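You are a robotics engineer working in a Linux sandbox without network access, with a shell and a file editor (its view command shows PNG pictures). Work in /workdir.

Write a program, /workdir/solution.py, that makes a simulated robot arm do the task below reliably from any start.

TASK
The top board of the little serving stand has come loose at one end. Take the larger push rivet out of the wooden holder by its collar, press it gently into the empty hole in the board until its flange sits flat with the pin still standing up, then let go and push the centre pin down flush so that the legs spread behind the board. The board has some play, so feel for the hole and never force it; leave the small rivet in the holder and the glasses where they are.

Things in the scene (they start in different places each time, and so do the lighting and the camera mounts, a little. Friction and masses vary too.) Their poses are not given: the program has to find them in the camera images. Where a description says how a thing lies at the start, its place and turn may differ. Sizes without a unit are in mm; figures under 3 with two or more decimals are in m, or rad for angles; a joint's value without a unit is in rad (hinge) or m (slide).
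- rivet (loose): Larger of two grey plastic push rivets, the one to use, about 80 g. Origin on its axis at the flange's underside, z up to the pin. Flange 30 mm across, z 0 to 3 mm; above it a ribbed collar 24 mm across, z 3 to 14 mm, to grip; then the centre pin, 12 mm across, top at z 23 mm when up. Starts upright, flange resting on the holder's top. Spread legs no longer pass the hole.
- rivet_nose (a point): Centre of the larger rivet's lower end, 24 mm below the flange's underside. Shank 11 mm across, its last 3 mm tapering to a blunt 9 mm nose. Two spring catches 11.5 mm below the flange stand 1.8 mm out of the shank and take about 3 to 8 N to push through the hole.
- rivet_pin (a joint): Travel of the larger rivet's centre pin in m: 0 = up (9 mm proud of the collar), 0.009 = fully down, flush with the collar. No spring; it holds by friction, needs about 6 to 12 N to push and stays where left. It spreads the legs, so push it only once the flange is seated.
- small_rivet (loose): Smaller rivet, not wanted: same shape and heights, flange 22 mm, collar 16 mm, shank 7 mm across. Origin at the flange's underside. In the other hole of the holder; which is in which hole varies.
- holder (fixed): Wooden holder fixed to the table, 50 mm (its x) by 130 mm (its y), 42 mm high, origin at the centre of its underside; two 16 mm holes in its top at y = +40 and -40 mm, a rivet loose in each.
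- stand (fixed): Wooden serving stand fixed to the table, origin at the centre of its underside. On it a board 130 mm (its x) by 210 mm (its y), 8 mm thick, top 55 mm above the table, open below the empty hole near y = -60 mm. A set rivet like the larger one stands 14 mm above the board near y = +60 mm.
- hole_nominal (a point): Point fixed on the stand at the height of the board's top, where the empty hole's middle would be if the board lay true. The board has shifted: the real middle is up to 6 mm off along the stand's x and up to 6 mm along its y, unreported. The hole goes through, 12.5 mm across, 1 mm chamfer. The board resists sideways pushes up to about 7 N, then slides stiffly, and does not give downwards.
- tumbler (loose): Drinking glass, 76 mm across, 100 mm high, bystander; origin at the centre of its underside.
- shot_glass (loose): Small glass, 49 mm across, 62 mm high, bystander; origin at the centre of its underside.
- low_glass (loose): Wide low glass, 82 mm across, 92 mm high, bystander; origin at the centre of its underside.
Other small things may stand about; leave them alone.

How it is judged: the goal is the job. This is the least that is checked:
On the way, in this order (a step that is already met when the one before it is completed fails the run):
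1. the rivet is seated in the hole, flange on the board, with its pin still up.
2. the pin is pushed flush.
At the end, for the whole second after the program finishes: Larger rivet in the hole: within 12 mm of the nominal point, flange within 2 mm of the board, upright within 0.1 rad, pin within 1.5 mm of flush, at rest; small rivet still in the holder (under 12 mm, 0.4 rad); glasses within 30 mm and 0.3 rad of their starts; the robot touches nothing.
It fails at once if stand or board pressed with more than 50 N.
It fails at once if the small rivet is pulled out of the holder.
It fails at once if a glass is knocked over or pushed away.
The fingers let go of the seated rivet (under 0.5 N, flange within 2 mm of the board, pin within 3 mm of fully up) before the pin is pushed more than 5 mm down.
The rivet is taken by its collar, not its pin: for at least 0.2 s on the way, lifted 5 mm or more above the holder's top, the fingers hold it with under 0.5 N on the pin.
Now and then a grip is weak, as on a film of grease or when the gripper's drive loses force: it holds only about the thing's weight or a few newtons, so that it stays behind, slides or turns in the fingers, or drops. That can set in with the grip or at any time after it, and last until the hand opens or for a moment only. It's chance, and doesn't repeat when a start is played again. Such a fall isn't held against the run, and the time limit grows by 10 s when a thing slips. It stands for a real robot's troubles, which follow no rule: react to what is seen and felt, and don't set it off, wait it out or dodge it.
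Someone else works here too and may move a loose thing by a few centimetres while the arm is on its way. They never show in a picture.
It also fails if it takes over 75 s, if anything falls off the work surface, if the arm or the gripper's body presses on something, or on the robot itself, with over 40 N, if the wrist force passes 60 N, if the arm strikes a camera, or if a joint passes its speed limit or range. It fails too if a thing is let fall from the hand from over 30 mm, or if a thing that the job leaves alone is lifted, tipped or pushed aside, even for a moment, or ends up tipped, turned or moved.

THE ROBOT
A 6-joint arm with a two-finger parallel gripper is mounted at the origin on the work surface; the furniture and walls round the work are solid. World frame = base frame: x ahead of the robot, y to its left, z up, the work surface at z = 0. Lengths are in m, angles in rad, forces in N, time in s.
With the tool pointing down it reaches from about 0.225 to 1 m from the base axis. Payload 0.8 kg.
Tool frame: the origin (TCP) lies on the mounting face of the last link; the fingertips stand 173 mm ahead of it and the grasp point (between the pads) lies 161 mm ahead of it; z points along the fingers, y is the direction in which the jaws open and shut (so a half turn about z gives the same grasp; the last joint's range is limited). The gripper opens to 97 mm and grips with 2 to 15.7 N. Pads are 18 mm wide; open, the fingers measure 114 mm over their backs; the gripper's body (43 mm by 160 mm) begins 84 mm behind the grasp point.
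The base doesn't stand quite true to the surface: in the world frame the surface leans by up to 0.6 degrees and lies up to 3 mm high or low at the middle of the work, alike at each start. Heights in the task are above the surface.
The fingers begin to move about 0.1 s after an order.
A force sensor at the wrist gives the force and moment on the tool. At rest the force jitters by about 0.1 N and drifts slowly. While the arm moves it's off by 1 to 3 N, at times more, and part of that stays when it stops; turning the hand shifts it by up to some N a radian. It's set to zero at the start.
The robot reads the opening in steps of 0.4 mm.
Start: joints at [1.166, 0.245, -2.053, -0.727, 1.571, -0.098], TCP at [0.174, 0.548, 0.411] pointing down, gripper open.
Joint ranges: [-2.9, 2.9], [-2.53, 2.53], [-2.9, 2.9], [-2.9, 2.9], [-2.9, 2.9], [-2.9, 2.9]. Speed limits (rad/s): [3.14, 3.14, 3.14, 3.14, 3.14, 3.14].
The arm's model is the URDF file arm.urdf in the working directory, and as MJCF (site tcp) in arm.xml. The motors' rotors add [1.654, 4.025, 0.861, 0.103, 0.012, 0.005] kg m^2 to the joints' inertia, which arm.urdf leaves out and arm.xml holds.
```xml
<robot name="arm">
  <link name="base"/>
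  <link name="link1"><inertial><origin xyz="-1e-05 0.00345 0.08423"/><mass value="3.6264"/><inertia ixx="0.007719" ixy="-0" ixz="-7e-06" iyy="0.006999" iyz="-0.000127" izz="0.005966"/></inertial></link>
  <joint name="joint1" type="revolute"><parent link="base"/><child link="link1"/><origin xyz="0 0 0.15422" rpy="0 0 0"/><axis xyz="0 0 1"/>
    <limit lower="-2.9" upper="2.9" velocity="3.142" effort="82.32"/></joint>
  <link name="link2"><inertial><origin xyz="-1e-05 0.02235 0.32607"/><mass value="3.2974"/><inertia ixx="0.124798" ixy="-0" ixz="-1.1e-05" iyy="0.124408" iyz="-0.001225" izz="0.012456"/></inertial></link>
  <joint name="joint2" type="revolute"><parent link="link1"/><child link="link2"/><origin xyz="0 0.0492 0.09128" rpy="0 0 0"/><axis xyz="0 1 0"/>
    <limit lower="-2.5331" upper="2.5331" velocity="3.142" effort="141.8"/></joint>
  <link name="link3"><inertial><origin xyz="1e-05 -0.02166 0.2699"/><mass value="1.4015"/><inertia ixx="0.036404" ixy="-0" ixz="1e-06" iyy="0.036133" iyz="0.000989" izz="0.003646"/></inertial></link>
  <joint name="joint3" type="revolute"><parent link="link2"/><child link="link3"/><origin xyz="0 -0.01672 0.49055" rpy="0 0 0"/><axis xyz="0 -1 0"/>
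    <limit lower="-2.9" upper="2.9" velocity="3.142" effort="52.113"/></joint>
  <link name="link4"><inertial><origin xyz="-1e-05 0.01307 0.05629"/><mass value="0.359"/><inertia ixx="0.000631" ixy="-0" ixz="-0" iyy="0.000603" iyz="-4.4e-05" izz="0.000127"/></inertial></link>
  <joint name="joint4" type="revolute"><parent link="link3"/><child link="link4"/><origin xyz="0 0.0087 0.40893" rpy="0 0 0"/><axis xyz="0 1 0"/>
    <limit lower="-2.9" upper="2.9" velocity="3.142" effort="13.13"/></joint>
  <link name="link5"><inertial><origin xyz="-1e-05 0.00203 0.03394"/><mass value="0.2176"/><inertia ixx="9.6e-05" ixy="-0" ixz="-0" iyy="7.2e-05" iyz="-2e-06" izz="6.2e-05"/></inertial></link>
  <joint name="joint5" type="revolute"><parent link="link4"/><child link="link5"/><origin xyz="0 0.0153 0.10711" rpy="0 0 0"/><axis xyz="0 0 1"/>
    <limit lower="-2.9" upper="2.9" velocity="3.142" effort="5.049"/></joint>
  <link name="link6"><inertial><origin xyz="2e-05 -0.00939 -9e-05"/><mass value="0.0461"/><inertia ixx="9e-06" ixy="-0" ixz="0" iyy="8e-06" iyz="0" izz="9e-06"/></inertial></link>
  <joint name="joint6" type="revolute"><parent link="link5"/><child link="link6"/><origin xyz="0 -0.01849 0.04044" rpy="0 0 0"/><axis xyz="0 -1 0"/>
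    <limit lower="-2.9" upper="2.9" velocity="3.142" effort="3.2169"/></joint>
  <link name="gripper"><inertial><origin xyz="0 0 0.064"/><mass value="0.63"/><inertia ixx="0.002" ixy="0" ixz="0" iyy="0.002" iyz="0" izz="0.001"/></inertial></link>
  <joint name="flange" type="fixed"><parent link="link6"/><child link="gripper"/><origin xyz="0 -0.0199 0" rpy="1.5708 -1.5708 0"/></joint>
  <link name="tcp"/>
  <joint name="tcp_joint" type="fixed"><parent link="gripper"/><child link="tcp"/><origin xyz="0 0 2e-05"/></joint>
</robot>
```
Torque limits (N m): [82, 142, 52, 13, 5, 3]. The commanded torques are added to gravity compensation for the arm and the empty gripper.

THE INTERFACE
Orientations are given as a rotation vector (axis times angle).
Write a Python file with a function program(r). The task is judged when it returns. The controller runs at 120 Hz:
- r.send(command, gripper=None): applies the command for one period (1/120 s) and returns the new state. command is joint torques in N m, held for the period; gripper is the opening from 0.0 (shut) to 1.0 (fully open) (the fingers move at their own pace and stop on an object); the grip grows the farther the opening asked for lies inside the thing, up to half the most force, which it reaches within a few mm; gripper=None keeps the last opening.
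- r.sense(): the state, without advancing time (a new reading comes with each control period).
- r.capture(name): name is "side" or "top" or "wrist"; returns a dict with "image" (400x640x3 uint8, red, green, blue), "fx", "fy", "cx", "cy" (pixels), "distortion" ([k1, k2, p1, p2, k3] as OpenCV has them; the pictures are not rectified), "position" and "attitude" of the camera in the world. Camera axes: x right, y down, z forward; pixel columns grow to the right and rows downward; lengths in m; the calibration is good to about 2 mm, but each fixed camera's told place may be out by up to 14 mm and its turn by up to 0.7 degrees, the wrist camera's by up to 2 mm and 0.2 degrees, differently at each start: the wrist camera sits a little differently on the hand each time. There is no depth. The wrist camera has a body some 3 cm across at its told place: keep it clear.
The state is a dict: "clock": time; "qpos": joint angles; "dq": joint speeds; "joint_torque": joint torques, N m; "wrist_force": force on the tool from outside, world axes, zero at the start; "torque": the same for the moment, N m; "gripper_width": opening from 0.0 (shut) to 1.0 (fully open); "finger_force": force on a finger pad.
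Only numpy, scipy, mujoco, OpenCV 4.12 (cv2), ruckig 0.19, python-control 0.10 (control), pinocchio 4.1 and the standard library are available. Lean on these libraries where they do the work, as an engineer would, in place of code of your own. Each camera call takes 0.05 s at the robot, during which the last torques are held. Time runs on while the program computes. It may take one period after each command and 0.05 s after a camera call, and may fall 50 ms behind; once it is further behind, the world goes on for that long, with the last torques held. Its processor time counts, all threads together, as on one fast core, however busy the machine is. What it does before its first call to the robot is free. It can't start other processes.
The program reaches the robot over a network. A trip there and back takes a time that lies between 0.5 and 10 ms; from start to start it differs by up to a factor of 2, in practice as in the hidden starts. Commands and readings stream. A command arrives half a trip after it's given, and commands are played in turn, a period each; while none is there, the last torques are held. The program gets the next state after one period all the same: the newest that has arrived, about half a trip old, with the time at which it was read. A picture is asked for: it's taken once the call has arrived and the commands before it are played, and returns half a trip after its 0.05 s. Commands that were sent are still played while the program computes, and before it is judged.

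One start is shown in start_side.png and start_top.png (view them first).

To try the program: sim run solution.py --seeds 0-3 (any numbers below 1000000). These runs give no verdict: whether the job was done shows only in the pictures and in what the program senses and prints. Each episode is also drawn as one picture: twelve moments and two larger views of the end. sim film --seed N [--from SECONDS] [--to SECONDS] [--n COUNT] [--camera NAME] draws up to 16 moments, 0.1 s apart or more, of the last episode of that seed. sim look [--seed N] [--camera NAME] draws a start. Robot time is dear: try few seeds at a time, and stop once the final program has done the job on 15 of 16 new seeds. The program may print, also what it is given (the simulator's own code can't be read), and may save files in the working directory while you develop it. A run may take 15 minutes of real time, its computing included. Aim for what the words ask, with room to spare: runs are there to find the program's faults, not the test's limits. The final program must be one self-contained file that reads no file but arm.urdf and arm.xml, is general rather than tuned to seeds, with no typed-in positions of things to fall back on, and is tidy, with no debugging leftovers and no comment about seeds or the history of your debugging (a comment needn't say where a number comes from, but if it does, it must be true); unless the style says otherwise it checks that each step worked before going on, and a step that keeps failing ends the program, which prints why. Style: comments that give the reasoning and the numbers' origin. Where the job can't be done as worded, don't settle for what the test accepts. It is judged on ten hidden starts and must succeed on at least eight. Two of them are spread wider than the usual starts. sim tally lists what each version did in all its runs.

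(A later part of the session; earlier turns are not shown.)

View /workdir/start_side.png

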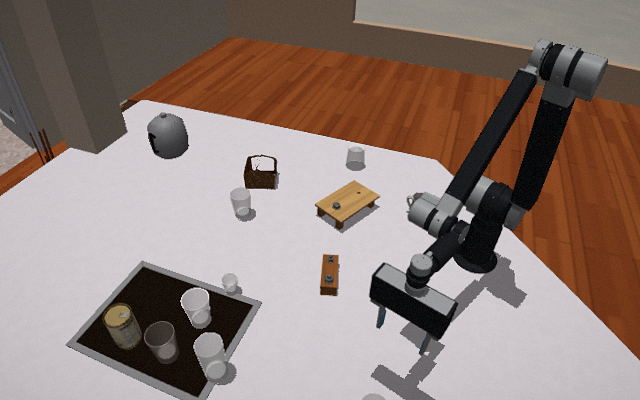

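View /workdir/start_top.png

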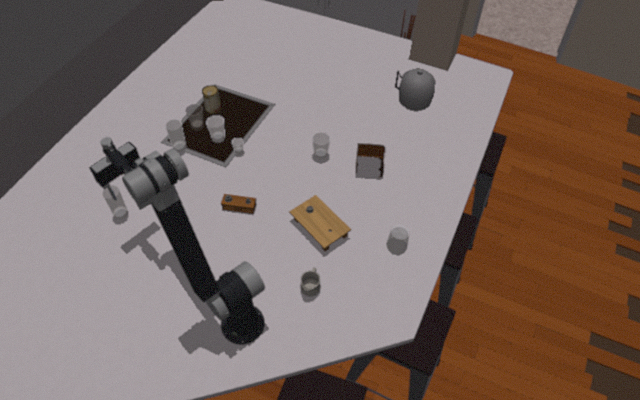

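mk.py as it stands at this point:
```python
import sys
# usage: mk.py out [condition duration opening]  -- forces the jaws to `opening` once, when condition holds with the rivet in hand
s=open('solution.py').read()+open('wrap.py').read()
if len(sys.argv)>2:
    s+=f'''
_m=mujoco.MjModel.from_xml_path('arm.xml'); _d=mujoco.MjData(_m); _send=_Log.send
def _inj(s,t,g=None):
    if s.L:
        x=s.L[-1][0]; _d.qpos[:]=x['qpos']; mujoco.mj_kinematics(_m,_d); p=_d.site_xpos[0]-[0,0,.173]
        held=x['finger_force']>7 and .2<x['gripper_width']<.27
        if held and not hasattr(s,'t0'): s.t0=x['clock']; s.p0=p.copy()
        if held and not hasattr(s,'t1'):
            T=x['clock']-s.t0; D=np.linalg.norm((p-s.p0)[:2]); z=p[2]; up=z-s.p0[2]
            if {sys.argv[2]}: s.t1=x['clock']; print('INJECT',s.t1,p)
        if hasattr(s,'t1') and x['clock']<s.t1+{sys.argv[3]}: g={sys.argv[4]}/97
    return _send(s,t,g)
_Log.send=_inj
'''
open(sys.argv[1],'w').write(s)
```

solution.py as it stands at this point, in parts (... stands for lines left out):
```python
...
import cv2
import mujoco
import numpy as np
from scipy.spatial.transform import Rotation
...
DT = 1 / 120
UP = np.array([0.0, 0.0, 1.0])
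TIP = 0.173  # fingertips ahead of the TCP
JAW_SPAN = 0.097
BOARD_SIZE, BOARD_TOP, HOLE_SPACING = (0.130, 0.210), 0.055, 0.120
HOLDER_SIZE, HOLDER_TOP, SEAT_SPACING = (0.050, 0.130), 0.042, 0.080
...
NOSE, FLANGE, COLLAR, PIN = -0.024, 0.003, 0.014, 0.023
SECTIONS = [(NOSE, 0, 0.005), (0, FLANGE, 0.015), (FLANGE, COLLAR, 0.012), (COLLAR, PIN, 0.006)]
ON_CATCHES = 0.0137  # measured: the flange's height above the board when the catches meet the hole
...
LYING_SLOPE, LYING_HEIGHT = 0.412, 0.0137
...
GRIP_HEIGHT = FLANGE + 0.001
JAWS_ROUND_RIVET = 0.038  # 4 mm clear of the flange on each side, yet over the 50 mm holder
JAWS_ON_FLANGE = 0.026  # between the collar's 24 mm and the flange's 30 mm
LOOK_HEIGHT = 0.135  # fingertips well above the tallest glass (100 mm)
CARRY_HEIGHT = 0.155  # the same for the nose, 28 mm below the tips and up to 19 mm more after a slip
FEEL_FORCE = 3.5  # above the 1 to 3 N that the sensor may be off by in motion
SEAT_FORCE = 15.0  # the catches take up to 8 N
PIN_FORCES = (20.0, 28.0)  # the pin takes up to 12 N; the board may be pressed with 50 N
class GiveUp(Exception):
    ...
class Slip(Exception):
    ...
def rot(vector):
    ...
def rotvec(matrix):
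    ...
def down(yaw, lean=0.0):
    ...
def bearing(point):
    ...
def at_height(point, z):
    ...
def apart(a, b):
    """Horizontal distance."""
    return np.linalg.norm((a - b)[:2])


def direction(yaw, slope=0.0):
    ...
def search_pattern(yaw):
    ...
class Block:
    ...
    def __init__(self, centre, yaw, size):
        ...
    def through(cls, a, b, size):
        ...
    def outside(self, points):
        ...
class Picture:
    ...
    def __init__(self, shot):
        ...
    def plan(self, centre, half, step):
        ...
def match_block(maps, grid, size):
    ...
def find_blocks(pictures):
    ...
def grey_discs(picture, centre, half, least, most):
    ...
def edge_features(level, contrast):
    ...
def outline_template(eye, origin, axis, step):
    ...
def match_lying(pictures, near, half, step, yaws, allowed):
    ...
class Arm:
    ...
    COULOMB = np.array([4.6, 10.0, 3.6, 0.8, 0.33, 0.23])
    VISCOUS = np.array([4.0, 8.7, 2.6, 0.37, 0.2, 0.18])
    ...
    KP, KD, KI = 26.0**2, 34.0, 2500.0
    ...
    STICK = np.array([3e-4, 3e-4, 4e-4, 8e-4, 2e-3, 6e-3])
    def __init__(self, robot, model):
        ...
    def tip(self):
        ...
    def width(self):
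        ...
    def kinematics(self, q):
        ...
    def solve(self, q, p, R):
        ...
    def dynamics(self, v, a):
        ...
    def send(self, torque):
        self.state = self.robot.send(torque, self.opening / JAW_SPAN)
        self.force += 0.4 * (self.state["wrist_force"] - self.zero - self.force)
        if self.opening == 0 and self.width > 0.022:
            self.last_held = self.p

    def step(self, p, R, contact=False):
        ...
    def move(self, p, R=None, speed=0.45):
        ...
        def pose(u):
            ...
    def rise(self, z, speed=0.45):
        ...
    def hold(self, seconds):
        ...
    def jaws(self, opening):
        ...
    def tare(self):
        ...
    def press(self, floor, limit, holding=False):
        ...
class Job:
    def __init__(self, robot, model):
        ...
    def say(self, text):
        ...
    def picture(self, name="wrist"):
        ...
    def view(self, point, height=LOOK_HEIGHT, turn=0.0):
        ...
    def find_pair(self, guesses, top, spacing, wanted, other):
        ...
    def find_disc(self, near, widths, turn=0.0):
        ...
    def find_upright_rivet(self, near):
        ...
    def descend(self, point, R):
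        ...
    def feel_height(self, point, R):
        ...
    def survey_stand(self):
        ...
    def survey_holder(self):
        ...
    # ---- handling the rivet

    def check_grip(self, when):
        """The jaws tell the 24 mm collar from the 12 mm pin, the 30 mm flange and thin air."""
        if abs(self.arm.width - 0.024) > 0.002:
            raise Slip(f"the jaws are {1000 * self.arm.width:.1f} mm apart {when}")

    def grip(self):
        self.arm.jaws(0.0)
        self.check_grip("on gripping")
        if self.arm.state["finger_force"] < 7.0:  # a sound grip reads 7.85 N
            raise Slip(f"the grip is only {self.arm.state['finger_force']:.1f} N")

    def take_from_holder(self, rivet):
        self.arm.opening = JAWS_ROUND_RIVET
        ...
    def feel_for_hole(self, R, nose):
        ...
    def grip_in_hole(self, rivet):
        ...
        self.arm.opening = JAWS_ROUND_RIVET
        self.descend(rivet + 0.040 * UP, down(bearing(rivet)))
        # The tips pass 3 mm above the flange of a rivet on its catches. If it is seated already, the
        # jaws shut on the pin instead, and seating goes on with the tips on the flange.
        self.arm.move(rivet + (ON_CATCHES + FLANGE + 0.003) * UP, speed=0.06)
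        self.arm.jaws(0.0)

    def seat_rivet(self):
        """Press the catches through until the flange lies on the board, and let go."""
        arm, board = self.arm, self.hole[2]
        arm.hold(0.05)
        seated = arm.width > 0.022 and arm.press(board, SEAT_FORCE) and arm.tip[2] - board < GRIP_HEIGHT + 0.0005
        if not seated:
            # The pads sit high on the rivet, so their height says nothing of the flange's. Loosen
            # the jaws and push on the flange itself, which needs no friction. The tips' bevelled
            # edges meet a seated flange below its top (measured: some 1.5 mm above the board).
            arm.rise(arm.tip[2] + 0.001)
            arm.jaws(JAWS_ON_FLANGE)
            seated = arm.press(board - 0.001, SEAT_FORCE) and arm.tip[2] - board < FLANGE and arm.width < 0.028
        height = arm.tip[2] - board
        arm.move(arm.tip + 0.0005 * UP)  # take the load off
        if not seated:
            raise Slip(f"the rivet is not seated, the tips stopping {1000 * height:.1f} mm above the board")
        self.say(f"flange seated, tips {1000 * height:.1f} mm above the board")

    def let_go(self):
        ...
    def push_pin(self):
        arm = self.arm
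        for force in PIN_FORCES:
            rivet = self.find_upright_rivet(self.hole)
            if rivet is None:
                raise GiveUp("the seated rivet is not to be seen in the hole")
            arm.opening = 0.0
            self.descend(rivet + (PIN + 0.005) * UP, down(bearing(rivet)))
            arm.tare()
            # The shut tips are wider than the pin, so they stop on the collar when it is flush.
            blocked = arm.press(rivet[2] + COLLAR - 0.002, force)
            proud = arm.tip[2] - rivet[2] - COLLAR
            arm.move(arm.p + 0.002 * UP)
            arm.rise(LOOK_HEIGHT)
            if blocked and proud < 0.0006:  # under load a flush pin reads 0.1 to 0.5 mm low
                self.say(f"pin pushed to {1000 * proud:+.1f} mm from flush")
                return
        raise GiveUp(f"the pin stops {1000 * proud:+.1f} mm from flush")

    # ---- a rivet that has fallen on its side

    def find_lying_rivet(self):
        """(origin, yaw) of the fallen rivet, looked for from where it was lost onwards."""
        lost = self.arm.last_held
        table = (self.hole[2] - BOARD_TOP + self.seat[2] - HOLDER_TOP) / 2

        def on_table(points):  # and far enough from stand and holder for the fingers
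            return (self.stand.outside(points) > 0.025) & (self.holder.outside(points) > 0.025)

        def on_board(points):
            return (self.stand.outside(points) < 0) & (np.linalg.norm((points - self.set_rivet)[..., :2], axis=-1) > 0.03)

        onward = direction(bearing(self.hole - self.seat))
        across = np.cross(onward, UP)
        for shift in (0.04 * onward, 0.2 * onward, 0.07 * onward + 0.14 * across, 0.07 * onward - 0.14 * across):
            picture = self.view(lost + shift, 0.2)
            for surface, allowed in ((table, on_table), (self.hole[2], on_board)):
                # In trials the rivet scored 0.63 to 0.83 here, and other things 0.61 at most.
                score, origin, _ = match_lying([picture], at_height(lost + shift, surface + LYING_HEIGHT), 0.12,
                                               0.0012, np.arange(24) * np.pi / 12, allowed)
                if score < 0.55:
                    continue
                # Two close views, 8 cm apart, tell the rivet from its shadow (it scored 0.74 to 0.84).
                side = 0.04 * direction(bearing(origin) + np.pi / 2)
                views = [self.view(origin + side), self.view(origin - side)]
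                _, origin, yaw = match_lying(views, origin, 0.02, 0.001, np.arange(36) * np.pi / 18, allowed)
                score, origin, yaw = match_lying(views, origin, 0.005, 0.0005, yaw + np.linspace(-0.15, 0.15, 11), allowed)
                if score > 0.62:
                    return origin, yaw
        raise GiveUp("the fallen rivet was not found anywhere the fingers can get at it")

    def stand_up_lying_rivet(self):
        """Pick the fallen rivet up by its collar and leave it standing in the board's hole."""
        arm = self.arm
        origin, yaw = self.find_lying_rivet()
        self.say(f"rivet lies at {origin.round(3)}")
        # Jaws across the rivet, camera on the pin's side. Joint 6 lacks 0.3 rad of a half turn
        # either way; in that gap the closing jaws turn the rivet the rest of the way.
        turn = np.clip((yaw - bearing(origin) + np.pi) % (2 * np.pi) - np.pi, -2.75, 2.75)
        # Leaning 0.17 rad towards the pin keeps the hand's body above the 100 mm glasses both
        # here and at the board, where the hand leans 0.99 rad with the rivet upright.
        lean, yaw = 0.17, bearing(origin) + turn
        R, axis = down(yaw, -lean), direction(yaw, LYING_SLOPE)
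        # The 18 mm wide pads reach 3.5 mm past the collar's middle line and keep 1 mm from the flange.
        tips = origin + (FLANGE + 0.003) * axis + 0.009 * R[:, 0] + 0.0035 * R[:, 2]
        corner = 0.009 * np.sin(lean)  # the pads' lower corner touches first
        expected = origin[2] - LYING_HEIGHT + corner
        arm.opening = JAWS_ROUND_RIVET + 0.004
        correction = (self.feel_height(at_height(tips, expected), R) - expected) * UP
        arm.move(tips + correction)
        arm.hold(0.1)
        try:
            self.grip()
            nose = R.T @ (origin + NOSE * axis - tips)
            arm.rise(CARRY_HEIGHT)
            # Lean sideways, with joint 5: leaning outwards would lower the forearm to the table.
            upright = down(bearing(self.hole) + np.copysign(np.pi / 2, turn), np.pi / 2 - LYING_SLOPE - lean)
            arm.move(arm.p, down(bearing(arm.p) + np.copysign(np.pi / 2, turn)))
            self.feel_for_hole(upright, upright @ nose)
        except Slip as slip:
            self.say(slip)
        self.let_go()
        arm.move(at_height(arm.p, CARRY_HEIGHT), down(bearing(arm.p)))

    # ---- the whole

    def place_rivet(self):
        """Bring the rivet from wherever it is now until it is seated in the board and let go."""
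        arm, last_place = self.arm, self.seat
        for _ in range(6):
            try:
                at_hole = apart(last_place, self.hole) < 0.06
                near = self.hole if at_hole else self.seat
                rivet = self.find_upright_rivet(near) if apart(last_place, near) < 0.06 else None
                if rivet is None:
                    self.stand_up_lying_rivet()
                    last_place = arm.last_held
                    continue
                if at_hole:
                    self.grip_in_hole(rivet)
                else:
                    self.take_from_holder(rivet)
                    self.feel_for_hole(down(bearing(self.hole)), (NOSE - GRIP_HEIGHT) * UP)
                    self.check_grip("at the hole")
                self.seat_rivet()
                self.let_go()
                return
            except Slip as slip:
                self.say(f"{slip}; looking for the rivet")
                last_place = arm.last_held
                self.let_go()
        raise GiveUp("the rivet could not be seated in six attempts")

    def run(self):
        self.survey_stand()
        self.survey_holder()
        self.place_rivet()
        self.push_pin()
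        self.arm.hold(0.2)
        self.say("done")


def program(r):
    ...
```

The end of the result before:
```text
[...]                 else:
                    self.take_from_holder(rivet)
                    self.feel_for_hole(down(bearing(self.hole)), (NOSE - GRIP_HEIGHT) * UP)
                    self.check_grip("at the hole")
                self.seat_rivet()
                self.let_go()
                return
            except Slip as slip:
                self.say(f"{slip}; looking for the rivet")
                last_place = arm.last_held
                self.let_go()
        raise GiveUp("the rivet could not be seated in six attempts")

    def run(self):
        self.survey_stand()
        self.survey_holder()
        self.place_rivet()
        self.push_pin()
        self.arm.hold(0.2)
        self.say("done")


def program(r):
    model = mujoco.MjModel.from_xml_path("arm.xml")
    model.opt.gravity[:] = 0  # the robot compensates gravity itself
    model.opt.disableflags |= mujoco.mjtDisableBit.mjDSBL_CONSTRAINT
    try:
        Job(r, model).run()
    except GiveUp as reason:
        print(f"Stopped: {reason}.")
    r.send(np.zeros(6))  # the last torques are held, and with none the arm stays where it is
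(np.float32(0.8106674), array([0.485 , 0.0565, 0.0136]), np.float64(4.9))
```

```bash
cd /workdir; python - <<'E'
s=open('solution.py').read()
def rep(a,b):
    global s
    assert a in s,a
    s=s.replace(a,b)
def cut(a,b,new):
    global s
    i=s.index(a); j=s.index(b,i); s=s[:i]+new+s[j:]
rep("if self.opening == 0 and self.width > 0.022:",'if self.opening == 0 and self.width > 0.008 and self.state["finger_force"] > 1:')
rep("""    def grip(self):
""","""    def grip(self):
        self.arm.last_held = self.arm.p  # even if the jaws find nothing, this is where to look again
""")
cut("    def seat_rivet","        if not seated:\n            # The pads",'''    def seat_rivet(self):
        """Press the catches through until the flange lies on the board."""
        arm, board = self.arm, self.hole[2]

        def press_home(highest):  # the width shows that the flange has not wedged the jaws apart
            return arm.press(board - 0.001, SEAT_FORCE) and arm.tip[2] - board < highest and arm.width < 0.028

        seated = arm.width > 0.022 and press_home(GRIP_HEIGHT + 0.0005)
''')
rep("arm.press(board - 0.001, SEAT_FORCE) and arm.tip[2] - board < FLANGE and arm.width < 0.028\n","press_home(FLANGE)\n")
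rep("""            self.descend(rivet + (PIN + 0.005) * UP, down(bearing(rivet)))
            arm.tare()
""","""            self.descend(rivet + (ON_CATCHES + PIN + 0.004) * UP, down(bearing(rivet)))
            arm.tare()
            # Spreading the legs can't be undone, so first a light touch makes sure that the pin
            # stands no higher than a seated rivet's.
            if arm.press(rivet[2] + PIN + 0.001, FEEL_FORCE):
                arm.last_held = arm.p
                arm.rise(arm.p[2] + 0.005)
                raise Slip("the rivet stands too high to be seated")
""")
rep("""        def on_table(points):  # and far enough from stand and holder for the fingers
            return (self.stand.outside(points) > 0.025) & (self.holder.outside(points) > 0.025)

        def on_board(points):
            return (self.stand.outside(points) < 0) & (np.linalg.norm((points - self.set_rivet)[..., :2], axis=-1) > 0.03)
""","""        def on_table(points):
            return self.room(points) > 0.02

        def on_board(points):
            return (self.stand.outside(points) < 0) & (apart(points, self.set_rivet) > 0.035)
""")
rep("np.linalg.norm((a - b)[:2])","np.linalg.norm((a - b)[..., :2], axis=-1)")
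rep("    def find_lying_rivet(self):",'''    def room(self, points):
        """Distance to the nearer of the stand and the holder."""
        return np.minimum(self.stand.outside(points), self.holder.outside(points))

    def find_lying_rivet(self):''')
rep("""                score, origin, yaw = match_lying(views, origin, 0.005, 0.0005, yaw + np.linspace(-0.15, 0.15, 11), allowed)
""","""                yaws = yaw + np.linspace(-0.15, 0.15, 11)
                score, origin, yaw = match_lying(views, origin, 0.005, 0.0005, yaws, allowed)
""")
rep("""        corner = 0.009""","""        # The middles of the open fingers, at their ends and at the board's height; they are 18 mm wide.
        fingers = np.array([tips + side * R[:, 1] - back * R[:, 2] for side in (-0.025, 0.025) for back in (0, 0.045)])
        if origin[2] < self.hole[2] and self.room(fingers).min() < 0.010:
            raise GiveUp("the fallen rivet lies too close to the stand or the holder for the fingers")
        corner = 0.009""")
rep("""    def place_rivet(self):
        \"\"\"Bring the rivet from wherever it is now until it is seated in the board and let go.\"\"\"""","""    def set_rivet_in_board(self):
        \"\"\"Take the rivet on from wherever it is found, until it is seated and its pin is flush.\"\"\"""")
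s=s.replace("set_rivet_in_board","fit_rivet")
rep("""                self.let_go()
                return
""","""                self.let_go()
                self.push_pin()
                return
""")
rep("""        self.place_rivet()
        self.push_pin()
""","""        self.fit_rivet()
""")
open('solution.py','w').write(s)
E
awk 'length>120{print FILENAME":"NR": "length}' solution.py; sim run solution.py --seeds 100-103
```

```text
seed 100: ran (31.07 s, 0.14 s of it while the program computed)
  peaks (forces smoothed over 0.04 s; joint_speed as a share of its limit): {'wrist_N': 20.33, 'joint_speed': 0.66}
  printed:
      9.8 s  hole at [ 0.5921 -0.2226  0.0542]
     16.5 s  rivet taken by its collar
     21.1 s  nose in the hole at try 1
     23.1 s  flange seated, tips 3.3 mm above the board
     29.6 s  pin pushed to -0.4 mm from flush
     29.8 s  done
seed 101: ran (29.9 s, 0.14 s of it while the program computed)
  peaks (forces smoothed over 0.04 s; joint_speed as a share of its limit): {'wrist_N': 21.04, 'joint_speed': 0.66}
  printed:
      9.3 s  hole at [ 0.589  -0.0693  0.0539]
     15.6 s  rivet taken by its collar
     19.9 s  nose in the hole at try 1
     21.9 s  flange seated, tips 3.5 mm above the board
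     28.4 s  pin pushed to -0.4 mm from flush
     28.6 s  done
seed 102: ran (31.22 s, 0.16 s of it while the program computed)
  peaks (forces smoothed over 0.04 s; joint_speed as a share of its limit): {'wrist_N': 21.49, 'joint_speed': 0.66}
  printed:
      9.2 s  hole at [ 0.4434 -0.1391  0.0557]
     16.1 s  rivet taken by its collar
     21.2 s  nose in the hole at try 1
     23.2 s  flange seated, tips 3.3 mm above the board
     29.7 s  pin pushed to -0.5 mm from flush
     29.9 s  done
seed 103: ran (31.17 s, 0.15 s of it while the program computed)
  peaks (forces smoothed over 0.04 s; joint_speed as a share of its limit): {'wrist_N': 20.93, 'joint_speed': 0.66}
  printed:
      9.7 s  hole at [ 0.5965 -0.2313  0.0541]
     16.4 s  rivet taken by its collar
     21.2 s  nose in the hole at try 1
     23.2 s  flange seated, tips 3.3 mm above the board
     29.6 s  pin pushed to -0.4 mm from flush
     29.9 s  done
seed 100 drawn, picture: /workdir/pics/film_27_100.png
seed 101 drawn, picture: /workdir/pics/film_27_101.png
seed 102 drawn, picture: /workdir/pics/film_27_102.png
seed 103 drawn, picture: /workdir/pics/film_27_103.png
4 run
```

View /workdir/pics/film_27_102.png

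```bash
cd /workdir; sim run solution.py --seeds 104-115 | grep -v -e drawn -e printed
```

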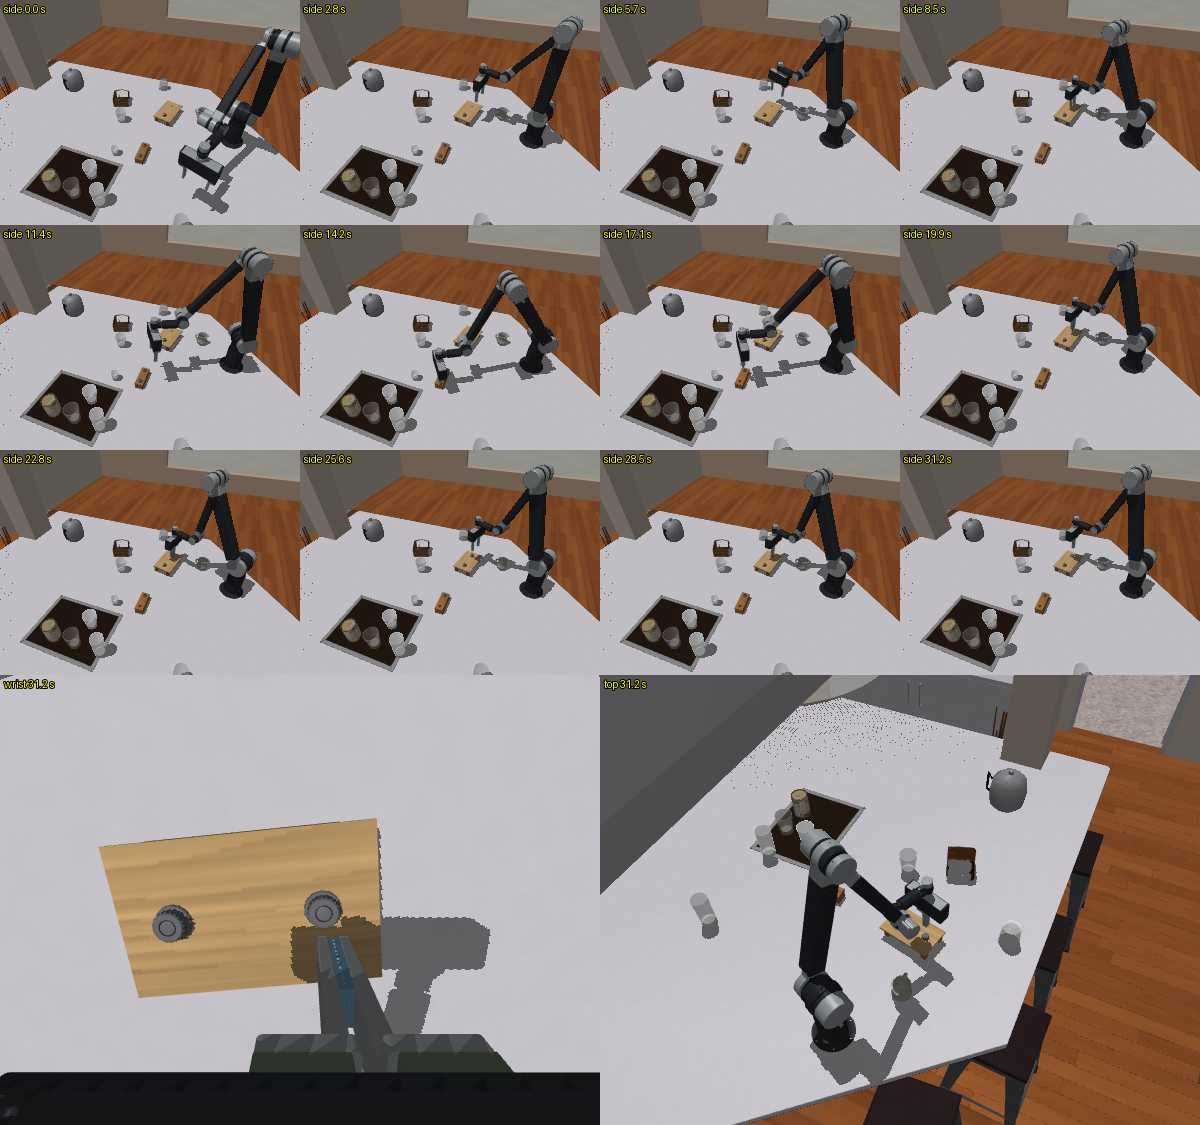

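```text
seed 104: ran (31.75 s, 0.16 s of it while the program computed)
  peaks (forces smoothed over 0.04 s; joint_speed as a share of its limit): {'wrist_N': 20.97, 'joint_speed': 0.66}
      9.6 s  hole at [ 0.5583 -0.1978  0.0545]
     16.8 s  rivet taken by its collar
     21.7 s  nose in the hole at try 1
     23.8 s  flange seated, tips 3.3 mm above the board
     30.2 s  pin pushed to -0.5 mm from flush
     30.4 s  done
seed 105: ran (31.37 s, 0.15 s of it while the program computed)
  peaks (forces smoothed over 0.04 s; joint_speed as a share of its limit): {'wrist_N': 20.58, 'joint_speed': 0.66}
      9.8 s  hole at [ 0.6733 -0.173   0.0532]
     16.6 s  rivet taken by its collar
     21.4 s  nose in the hole at try 1
     23.4 s  flange seated, tips 3.5 mm above the board
     29.9 s  pin pushed to -0.4 mm from flush
     30.1 s  done
seed 106: ran (30.27 s, 0.15 s of it while the program computed)
  peaks (forces smoothed over 0.04 s; joint_speed as a share of its limit): {'wrist_N': 20.02, 'joint_speed': 0.66}
      9.8 s  hole at [ 0.704  -0.0982  0.0528]
     16.1 s  rivet taken by its collar
     20.1 s  nose in the hole at try 1
     22.2 s  flange seated, tips 2.4 mm above the board
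     28.8 s  pin pushed to -0.3 mm from flush
     28.9 s  done
seed 107: ran (31.89 s, 0.14 s of it while the program computed)
  peaks (forces smoothed over 0.04 s; joint_speed as a share of its limit): {'wrist_N': 21.04, 'joint_speed': 0.66}
      9.7 s  hole at [ 0.6425 -0.1796  0.0536]
     16.9 s  rivet taken by its collar
     22.0 s  nose in the hole at try 1
     23.9 s  flange seated, tips 3.2 mm above the board
     30.4 s  pin pushed to -0.5 mm from flush
     30.6 s  done
seed 108: ran (32.62 s, 0.15 s of it while the program computed)
  peaks (forces smoothed over 0.04 s; joint_speed as a share of its limit): {'wrist_N': 20.8, 'joint_speed': 0.66}
      9.8 s  hole at [ 0.5617 -0.2525  0.0546]
     17.1 s  rivet taken by its collar
     22.7 s  nose in the hole at try 1
     24.6 s  flange seated, tips 3.4 mm above the board
     31.1 s  pin pushed to -0.5 mm from flush
     31.3 s  done
seed 109: ran (30.21 s, 0.15 s of it while the program computed)
  peaks (forces smoothed over 0.04 s; joint_speed as a share of its limit): {'wrist_N': 21.74, 'joint_speed': 0.66}
      9.0 s  hole at [ 0.4502 -0.069   0.0554]
     15.5 s  rivet taken by its collar
     20.1 s  nose in the hole at try 1
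     22.2 s  flange seated, tips 2.1 mm above the board
     28.7 s  pin pushed to -0.5 mm from flush
     28.9 s  done
seed 110: ran (29.99 s, 0.15 s of it while the program computed)
  peaks (forces smoothed over 0.04 s; joint_speed as a share of its limit): {'wrist_N': 20.84, 'joint_speed': 0.66}
      9.3 s  hole at [ 0.5688 -0.0736  0.0542]
     15.8 s  rivet taken by its collar
     20.0 s  nose in the hole at try 1
     22.0 s  flange seated, tips 3.4 mm above the board
     28.5 s  pin pushed to -0.5 mm from flush
     28.7 s  done
seed 111: ran (32.01 s, 0.15 s of it while the program computed)
  peaks (forces smoothed over 0.04 s; joint_speed as a share of its limit): {'wrist_N': 20.92, 'joint_speed': 0.66}
     10.1 s  hole at [ 0.6234 -0.2752  0.0539]
     17.0 s  rivet taken by its collar
     22.0 s  nose in the hole at try 1
     24.0 s  flange seated, tips 3.4 mm above the board
     30.5 s  pin pushed to -0.5 mm from flush
     30.7 s  done
seed 112: ran (29.83 s, 0.14 s of it while the program computed)
  peaks (forces smoothed over 0.04 s; joint_speed as a share of its limit): {'wrist_N': 20.33, 'joint_speed': 0.66}
      9.4 s  hole at [ 0.6247 -0.0168  0.0535]
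     15.6 s  rivet taken by its collar
     19.9 s  nose in the hole at try 1
     21.8 s  flange seated, tips 3.4 mm above the board
     28.3 s  pin pushed to -0.4 mm from flush
     28.5 s  done
seed 113: ran (31.6 s, 0.14 s of it while the program computed)
  peaks (forces smoothed over 0.04 s; joint_speed as a share of its limit): {'wrist_N': 20.99, 'joint_speed': 0.66}
      9.8 s  hole at [ 0.6174 -0.1955  0.0538]
     16.6 s  rivet taken by its collar
     21.6 s  nose in the hole at try 1
     23.6 s  flange seated, tips 3.5 mm above the board
     30.1 s  pin pushed to -0.4 mm from flush
     30.3 s  done
seed 114: ran (31.38 s, 0.14 s of it while the program computed)
  peaks (forces smoothed over 0.04 s; joint_speed as a share of its limit): {'wrist_N': 20.1, 'joint_speed': 0.66}
      9.3 s  hole at [ 0.4902 -0.1667  0.0551]
     16.2 s  rivet taken by its collar
     21.5 s  nose in the hole at try 1
     23.5 s  flange seated, tips 3.4 mm above the board
     29.9 s  pin pushed to -0.4 mm from flush
     30.1 s  done
seed 115: ran (31.76 s, 0.16 s of it while the program computed)
  peaks (forces smoothed over 0.04 s; joint_speed as a share of its limit): {'wrist_N': 20.89, 'joint_speed': 0.66}
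      9.9 s  hole at [ 0.6598 -0.2335  0.0535]
     16.9 s  rivet taken by its collar
     21.8 s  nose in the hole at try 1
     23.8 s  flange seated, tips 3.4 mm above the board
     30.2 s  pin pushed to -0.5 mm from flush
     30.4 s  done
12 run
```

```bash
cd /workdir; python - <<'E'
import cv2,glob,numpy as np
o=[]
for s in range(100,116):
    I=cv2.imread(glob.glob(f'pics/film_*_{s}.png')[0]); w=I[800:1020,60:440]; a=I[60:220,20:220]; b=I[510:670,920:1120]
    o.append(np.vstack([cv2.resize(w,(400,232)),np.hstack([a,b])]))
cv2.imwrite('m.png',np.vstack([np.hstack(o[i:i+4]) for i in range(0,16,4)]))
E
python mk.py inj4.py "D>.08" .12 30; sim run inj4.py --seeds 23; sim tally solution.py; grep -n -i -e dbg -e seed solution.py
```

View /workdir/m.png

```text
seed 23: ran (49.6 s, 0.89 s of it while the program computed)
  peaks (forces smoothed over 0.04 s; joint_speed as a share of its limit): {'wrist_N': 20.49, 'joint_speed': 0.66}
  printed:
      9.9 s  hole at [ 0.6319 -0.1691  0.0536]
     16.7 s  rivet taken by its collar
    INJECT 17.8833 [0.52518091 0.15478416 0.15460475]
     19.1 s  the rivet has fallen; looking for the rivet
     22.8 s  rivet lies at [ 0.57  -0.003  0.013]
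     32.1 s  nose in the hole at try 1
     41.4 s  flange seated, tips 1.5 mm above the board
     48.0 s  pin pushed to -0.4 mm from flush
     48.2 s  done
    LOG 1619
seed 23 drawn, picture: /workdir/pics/film_40_23.png
1 run
versions 1-5: 13 runs
version 6, dev2.py: 1 runs, on seeds 7; peak wrist force 9 N, highest fall 4 mm, largest shift of a thing to be left alone 0 mm
version 7, inj.py: 1 runs, on seeds 11; peak wrist force 5 N, highest fall 0 mm, largest shift of a thing to be left alone 0 mm
version 8, inj.py: 1 runs, on seeds 11; peak wrist force 21 N, highest fall 38 mm, largest shift of a thing to be left alone 0 mm
version 9, inj.py: 1 runs, on seeds 20; peak wrist force 20 N, highest fall 2 mm, largest shift of a thing to be left alone 0 mm
version 10, inj2.py: 1 runs, on seeds 13; peak wrist force 22 N, highest fall 0 mm, largest shift of a thing to be left alone 0 mm
version 11, inj3.py: 1 runs, on seeds 15; peak wrist force 6 N, highest fall 0 mm, largest shift of a thing to be left alone 0 mm
version 12, inj3.py: 1 runs, on seeds 15; peak wrist force 20 N, highest fall 0 mm, largest shift of a thing to be left alone 0 mm
version 13, inj4.py: 1 runs, on seeds 19; peak wrist force 20 N, highest fall 101 mm, largest shift of a thing to be left alone 0 mm
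version 14, inj5.py: 1 runs, on seeds 18; peak wrist force 22 N, highest fall 15 mm, largest shift of a thing to be left alone 0 mm
version 15, inj6.py: 1 runs, on seeds 14; peak wrist force 21 N, highest fall 51 mm, largest shift of a thing to be left alone 0 mm
version 16, solution.py as it stands: 16 runs, on seeds 100-115; peak wrist force 22 N, highest fall 0 mm, largest shift of a thing to be left alone 0 mm
version 17, inj4.py: 1 runs, on seeds 23; peak wrist force 20 N, highest fall 82 mm, largest shift of a thing to be left alone 0 mm
```

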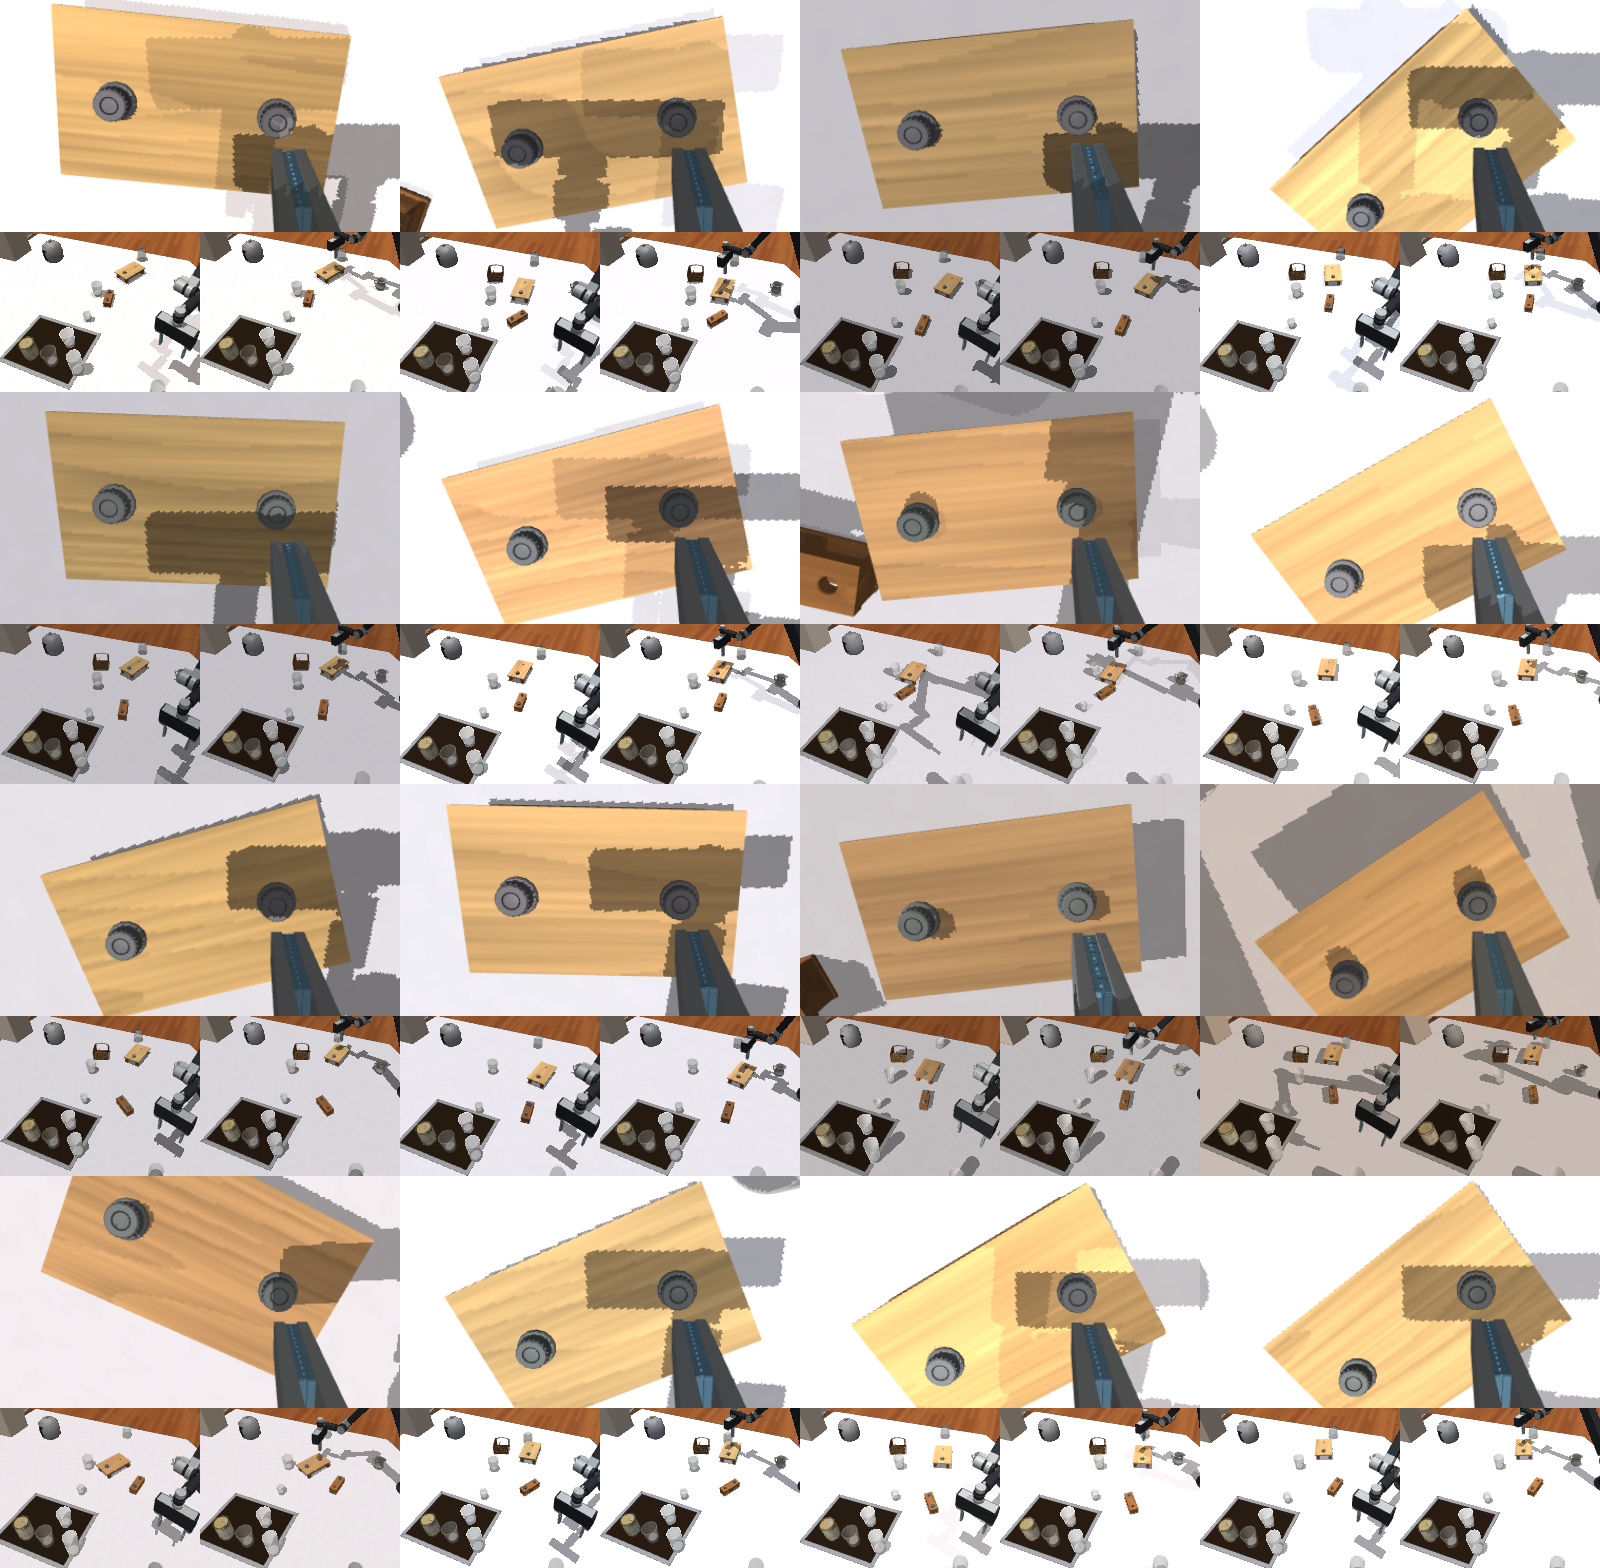

